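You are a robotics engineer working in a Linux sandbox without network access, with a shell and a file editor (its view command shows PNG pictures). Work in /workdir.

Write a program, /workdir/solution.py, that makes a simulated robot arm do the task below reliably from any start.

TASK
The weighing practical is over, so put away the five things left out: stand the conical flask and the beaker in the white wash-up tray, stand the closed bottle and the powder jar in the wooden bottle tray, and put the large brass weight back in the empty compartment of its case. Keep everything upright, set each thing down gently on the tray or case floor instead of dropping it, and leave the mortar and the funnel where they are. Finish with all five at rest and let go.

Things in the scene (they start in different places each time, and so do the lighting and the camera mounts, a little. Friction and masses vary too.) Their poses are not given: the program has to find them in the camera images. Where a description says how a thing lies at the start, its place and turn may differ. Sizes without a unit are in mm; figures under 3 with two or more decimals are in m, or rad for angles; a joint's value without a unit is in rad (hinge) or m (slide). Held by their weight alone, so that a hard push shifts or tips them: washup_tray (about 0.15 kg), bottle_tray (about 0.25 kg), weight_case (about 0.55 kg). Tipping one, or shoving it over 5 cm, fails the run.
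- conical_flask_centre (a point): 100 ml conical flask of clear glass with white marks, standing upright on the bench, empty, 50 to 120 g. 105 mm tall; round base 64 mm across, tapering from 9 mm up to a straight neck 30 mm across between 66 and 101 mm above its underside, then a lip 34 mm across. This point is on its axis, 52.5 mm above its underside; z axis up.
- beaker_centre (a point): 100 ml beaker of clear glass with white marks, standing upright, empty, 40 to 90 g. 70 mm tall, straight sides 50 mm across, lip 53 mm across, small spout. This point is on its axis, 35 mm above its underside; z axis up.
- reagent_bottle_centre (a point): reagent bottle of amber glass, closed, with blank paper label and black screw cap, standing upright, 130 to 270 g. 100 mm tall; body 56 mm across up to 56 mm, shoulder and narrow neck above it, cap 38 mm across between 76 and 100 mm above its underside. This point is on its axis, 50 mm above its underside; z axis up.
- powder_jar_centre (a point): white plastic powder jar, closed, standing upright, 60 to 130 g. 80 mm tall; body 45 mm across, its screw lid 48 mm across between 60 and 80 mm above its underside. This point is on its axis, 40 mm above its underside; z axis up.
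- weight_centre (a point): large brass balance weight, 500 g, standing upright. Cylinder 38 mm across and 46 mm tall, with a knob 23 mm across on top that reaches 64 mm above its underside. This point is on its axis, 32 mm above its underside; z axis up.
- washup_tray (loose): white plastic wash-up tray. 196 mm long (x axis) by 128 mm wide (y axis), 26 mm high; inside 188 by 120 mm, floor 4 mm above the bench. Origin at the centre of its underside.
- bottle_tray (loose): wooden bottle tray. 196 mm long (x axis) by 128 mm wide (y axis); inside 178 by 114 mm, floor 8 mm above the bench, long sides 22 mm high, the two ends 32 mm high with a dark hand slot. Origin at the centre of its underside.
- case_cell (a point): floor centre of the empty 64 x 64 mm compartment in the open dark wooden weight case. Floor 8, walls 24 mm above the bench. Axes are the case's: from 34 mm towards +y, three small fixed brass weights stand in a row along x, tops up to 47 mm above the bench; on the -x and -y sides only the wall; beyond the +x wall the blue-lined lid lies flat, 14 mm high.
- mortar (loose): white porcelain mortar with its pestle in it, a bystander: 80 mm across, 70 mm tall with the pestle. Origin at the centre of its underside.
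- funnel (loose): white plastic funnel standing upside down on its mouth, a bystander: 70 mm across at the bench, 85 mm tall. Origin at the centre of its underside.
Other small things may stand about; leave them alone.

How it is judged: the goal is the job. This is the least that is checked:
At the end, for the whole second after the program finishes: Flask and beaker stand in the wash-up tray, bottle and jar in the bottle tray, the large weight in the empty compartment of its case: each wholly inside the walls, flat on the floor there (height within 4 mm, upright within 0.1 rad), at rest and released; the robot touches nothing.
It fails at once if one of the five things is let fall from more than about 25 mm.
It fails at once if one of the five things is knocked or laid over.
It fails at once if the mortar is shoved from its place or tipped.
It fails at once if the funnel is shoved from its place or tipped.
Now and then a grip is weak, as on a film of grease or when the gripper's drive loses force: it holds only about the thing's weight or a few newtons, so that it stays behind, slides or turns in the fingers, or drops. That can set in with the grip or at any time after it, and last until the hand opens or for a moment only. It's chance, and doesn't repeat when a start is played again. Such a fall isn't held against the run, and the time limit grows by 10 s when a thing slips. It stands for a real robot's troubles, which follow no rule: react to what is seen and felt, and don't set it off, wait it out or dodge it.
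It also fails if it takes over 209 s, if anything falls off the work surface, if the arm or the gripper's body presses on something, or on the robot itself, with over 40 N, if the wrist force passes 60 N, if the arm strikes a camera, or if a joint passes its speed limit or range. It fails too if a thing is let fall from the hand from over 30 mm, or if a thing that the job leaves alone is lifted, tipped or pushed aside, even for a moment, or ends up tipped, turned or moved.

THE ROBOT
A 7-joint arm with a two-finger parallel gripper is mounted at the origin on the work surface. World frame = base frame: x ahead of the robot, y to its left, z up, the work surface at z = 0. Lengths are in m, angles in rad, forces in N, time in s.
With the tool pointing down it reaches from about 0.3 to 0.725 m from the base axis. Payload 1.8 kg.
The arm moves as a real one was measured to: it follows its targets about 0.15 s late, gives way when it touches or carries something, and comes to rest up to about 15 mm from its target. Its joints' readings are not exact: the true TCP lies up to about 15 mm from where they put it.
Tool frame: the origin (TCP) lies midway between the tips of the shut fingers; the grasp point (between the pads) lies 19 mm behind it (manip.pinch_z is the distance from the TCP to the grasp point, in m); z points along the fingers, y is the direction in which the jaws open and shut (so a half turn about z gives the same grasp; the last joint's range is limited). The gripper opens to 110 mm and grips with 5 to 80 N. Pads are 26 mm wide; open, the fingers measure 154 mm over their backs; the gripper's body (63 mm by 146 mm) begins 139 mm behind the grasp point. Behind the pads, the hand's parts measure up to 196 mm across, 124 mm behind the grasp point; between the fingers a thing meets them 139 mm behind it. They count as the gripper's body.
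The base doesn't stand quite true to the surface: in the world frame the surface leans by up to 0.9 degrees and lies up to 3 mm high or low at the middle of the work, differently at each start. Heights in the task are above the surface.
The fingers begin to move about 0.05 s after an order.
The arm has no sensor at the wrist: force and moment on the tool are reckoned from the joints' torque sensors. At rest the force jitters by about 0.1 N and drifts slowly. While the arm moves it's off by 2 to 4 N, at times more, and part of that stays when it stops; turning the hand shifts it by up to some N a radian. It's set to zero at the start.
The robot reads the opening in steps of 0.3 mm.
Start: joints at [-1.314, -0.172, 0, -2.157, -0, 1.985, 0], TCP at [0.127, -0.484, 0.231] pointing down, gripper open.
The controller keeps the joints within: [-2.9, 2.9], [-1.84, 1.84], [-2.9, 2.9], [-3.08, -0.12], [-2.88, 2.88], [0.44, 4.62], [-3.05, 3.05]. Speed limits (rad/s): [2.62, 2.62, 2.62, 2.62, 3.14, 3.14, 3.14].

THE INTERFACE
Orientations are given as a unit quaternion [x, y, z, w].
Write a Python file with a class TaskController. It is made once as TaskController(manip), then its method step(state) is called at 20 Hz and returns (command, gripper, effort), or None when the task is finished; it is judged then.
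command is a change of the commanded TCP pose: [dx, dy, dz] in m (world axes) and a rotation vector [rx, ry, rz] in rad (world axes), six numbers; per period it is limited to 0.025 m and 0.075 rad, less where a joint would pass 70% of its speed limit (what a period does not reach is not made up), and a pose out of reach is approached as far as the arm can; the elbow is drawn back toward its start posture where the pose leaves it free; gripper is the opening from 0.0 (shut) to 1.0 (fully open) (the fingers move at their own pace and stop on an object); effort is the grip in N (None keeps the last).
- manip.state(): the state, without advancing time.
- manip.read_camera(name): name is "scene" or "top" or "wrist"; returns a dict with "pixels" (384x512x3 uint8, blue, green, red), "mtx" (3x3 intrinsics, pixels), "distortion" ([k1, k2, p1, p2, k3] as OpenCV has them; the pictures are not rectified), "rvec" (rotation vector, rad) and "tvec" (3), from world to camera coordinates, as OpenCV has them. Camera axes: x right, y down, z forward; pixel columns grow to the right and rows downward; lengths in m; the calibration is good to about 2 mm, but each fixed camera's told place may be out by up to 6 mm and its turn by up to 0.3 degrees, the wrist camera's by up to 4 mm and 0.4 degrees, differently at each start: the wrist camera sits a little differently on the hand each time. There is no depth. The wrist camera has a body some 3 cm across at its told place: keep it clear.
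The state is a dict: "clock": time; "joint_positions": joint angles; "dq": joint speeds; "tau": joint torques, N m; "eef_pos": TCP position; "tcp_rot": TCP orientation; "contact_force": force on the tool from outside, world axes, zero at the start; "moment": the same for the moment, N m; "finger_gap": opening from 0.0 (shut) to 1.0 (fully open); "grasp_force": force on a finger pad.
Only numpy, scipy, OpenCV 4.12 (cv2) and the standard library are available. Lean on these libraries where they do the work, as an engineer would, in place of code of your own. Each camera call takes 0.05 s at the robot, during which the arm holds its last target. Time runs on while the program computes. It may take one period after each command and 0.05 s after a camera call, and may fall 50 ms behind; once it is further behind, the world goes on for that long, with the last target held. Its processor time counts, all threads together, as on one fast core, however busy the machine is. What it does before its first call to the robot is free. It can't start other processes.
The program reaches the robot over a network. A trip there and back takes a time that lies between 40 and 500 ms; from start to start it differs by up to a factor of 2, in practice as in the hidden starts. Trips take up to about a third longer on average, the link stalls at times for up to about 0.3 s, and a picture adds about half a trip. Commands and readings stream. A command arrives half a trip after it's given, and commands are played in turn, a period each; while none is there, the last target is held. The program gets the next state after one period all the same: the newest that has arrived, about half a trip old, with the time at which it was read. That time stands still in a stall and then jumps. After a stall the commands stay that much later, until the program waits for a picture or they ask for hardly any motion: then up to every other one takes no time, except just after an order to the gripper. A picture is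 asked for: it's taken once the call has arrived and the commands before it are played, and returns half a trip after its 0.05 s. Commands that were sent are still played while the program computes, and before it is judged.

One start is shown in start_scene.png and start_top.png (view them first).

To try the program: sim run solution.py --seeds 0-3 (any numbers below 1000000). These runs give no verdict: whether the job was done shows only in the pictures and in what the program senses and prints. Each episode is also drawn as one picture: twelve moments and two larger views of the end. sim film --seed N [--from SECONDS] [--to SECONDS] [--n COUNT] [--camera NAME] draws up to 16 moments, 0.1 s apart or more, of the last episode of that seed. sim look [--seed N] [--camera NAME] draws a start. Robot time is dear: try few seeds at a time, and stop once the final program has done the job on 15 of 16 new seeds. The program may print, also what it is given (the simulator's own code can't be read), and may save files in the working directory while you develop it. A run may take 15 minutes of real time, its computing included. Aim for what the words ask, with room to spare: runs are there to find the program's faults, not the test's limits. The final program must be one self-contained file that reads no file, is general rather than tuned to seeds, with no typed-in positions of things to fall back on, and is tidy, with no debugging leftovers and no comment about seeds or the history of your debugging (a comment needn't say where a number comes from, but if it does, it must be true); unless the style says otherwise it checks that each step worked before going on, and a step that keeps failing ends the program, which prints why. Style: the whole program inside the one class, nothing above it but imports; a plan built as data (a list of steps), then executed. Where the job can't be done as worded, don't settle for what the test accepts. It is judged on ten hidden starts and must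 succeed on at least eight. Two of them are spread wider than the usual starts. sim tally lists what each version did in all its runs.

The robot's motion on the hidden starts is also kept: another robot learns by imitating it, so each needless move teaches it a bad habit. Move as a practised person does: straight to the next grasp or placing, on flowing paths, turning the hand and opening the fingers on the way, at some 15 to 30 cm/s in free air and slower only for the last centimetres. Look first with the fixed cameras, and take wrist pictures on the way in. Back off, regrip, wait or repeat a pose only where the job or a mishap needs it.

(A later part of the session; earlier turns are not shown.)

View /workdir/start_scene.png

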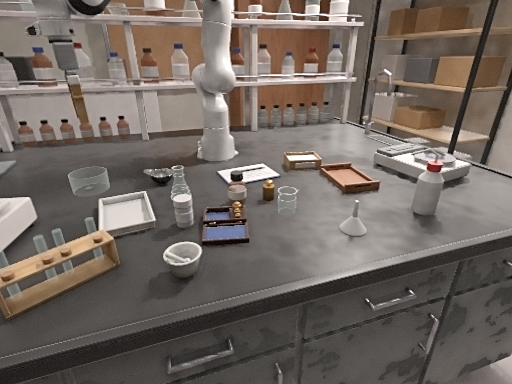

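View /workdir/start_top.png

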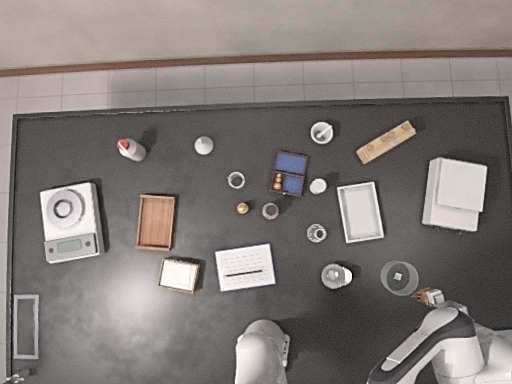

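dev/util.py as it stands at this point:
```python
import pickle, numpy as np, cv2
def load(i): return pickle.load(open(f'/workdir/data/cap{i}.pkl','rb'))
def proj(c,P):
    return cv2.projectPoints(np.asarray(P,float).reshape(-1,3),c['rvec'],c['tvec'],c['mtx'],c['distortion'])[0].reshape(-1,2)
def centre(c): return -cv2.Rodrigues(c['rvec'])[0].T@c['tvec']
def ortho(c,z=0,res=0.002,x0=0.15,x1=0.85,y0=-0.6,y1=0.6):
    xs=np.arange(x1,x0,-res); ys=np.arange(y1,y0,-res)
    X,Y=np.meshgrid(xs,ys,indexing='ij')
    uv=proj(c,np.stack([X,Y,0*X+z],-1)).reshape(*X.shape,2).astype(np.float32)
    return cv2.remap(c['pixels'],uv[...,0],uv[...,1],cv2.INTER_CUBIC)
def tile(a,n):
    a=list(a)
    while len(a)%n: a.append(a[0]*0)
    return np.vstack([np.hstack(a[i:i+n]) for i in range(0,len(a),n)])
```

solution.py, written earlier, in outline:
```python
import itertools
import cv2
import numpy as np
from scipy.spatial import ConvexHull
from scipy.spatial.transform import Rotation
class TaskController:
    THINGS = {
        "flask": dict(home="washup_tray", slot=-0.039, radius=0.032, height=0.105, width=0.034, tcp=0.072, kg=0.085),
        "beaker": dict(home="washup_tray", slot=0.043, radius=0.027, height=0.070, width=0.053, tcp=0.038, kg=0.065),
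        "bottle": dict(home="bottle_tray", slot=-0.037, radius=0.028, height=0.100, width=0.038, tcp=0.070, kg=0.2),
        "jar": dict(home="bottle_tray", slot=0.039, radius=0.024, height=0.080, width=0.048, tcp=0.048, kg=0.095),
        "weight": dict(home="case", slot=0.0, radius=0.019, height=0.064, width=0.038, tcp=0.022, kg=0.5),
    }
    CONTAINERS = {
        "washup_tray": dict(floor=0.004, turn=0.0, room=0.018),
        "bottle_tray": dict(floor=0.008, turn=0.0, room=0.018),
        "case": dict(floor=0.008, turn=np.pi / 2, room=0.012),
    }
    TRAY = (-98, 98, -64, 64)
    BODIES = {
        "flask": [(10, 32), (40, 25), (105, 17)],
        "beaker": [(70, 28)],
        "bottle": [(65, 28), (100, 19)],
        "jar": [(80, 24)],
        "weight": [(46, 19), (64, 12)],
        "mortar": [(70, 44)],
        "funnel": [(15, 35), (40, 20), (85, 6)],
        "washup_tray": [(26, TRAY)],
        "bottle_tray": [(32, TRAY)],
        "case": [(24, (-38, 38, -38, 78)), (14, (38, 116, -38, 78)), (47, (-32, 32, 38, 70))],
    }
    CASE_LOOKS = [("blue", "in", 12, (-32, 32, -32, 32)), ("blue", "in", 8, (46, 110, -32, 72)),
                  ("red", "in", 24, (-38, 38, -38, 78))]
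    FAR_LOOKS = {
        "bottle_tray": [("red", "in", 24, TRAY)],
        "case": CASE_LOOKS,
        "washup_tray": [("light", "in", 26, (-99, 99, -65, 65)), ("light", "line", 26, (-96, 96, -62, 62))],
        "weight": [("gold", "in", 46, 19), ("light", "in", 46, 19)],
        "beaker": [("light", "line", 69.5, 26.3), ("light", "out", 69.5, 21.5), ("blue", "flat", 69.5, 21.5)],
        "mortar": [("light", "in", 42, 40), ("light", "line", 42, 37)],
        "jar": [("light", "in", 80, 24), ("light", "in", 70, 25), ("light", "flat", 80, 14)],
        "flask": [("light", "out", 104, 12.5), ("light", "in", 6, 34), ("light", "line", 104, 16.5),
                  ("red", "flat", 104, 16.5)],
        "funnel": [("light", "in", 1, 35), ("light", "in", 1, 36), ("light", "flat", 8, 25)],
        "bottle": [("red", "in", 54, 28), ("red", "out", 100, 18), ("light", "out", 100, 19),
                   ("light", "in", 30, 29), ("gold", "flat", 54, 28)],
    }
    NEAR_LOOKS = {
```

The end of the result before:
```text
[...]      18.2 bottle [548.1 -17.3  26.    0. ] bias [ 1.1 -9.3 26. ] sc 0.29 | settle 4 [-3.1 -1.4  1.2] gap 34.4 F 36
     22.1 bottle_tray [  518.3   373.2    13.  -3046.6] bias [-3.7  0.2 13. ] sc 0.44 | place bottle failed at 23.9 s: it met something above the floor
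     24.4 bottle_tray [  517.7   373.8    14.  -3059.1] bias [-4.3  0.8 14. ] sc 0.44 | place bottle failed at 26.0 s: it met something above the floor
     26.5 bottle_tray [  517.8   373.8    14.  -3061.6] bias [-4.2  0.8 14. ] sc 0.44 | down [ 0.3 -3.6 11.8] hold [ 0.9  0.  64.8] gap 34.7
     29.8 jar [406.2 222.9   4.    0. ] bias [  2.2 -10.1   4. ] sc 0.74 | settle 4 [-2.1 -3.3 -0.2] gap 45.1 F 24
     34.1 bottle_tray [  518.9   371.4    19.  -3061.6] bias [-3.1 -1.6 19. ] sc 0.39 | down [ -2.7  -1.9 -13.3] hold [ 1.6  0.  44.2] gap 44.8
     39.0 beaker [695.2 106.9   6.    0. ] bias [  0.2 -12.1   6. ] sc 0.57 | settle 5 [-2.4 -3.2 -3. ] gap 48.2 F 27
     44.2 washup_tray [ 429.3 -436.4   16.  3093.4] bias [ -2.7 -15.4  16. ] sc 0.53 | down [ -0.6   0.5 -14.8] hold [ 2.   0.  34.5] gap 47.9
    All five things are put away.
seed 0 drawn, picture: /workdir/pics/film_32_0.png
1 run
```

View /workdir/pics/film_32_0.png

```bash
cd /workdir/dev; cat > rep.py <<'E'
import sys,glob,os;sys.path.insert(0,'/workdir')
from util import *
from solution import TaskController as T
from scipy.spatial.transform import Rotation as R
np.set_printoptions(precision=1,suppress=True,linewidth=200)
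def runs(): return sorted(glob.glob('/workdir/data/run_*.pkl'))
class M:
    def read_camera(s,n): return s.c
def ctl(d,i):
    m=M();t=T(m);p=d['pics'][i];m.c=p;t.held=p['held'];t.gap=p['gap'];t.hold=p['hold'];t.tool_in_camera=d['tic'];t.poses={k:v.copy() for k,v in d['poses0'].items()};t.state=d['log'][min(p['k'],len(d['log'])-1)];t.aim=t.state['aim'];return t
def draw(im,v,t,looks,pose,col=(0,255,0),k=1):
    for ch,kind,z,sh in looks:
        P=R.from_euler('z',pose[3]).apply(np.insert(t.outline(sh)[0],2,z/1e3,axis=1))+pose[:3]
        u=np.insert(P,3,1,axis=1)@v['projection'].T
        for q in (u[:,:2]/u[:,2:]+.5)*k-.5: cv2.circle(im,tuple(np.int32(q*8)),6,col,-1,cv2.LINE_AA,3)
def sheet(f):
    d=pickle.load(open(f,'rb'));ims=[];ev={e[0]:e for e in d['ev']}
    for i,p in enumerate(d['pics']):
        im=cv2.undistort(p['pixels'],p['mtx'],p['distortion'])
        if i in ev:
            _,n,g=ev[i];t=ctl(d,i);v=t.wrist_view()
            if t.held: v=t.blanked(v,[t.held_corners()])
            im[np.isnan(v['channels']['light']),2]+=25
            t.poses[n]=g
            try: draw(im,v,t,t.NEAR_LOOKS[n],t.sight(v,n))
            except t.Mishap: pass
        if i>0: ims.append(im)
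    cv2.imwrite('/workdir/pics/m.png',tile(ims,4))
if __name__=='__main__': sheet(sys.argv[1] if len(sys.argv)>1 else runs()[-1])
E
python3 rep.py
```

View /workdir/pics/m.png

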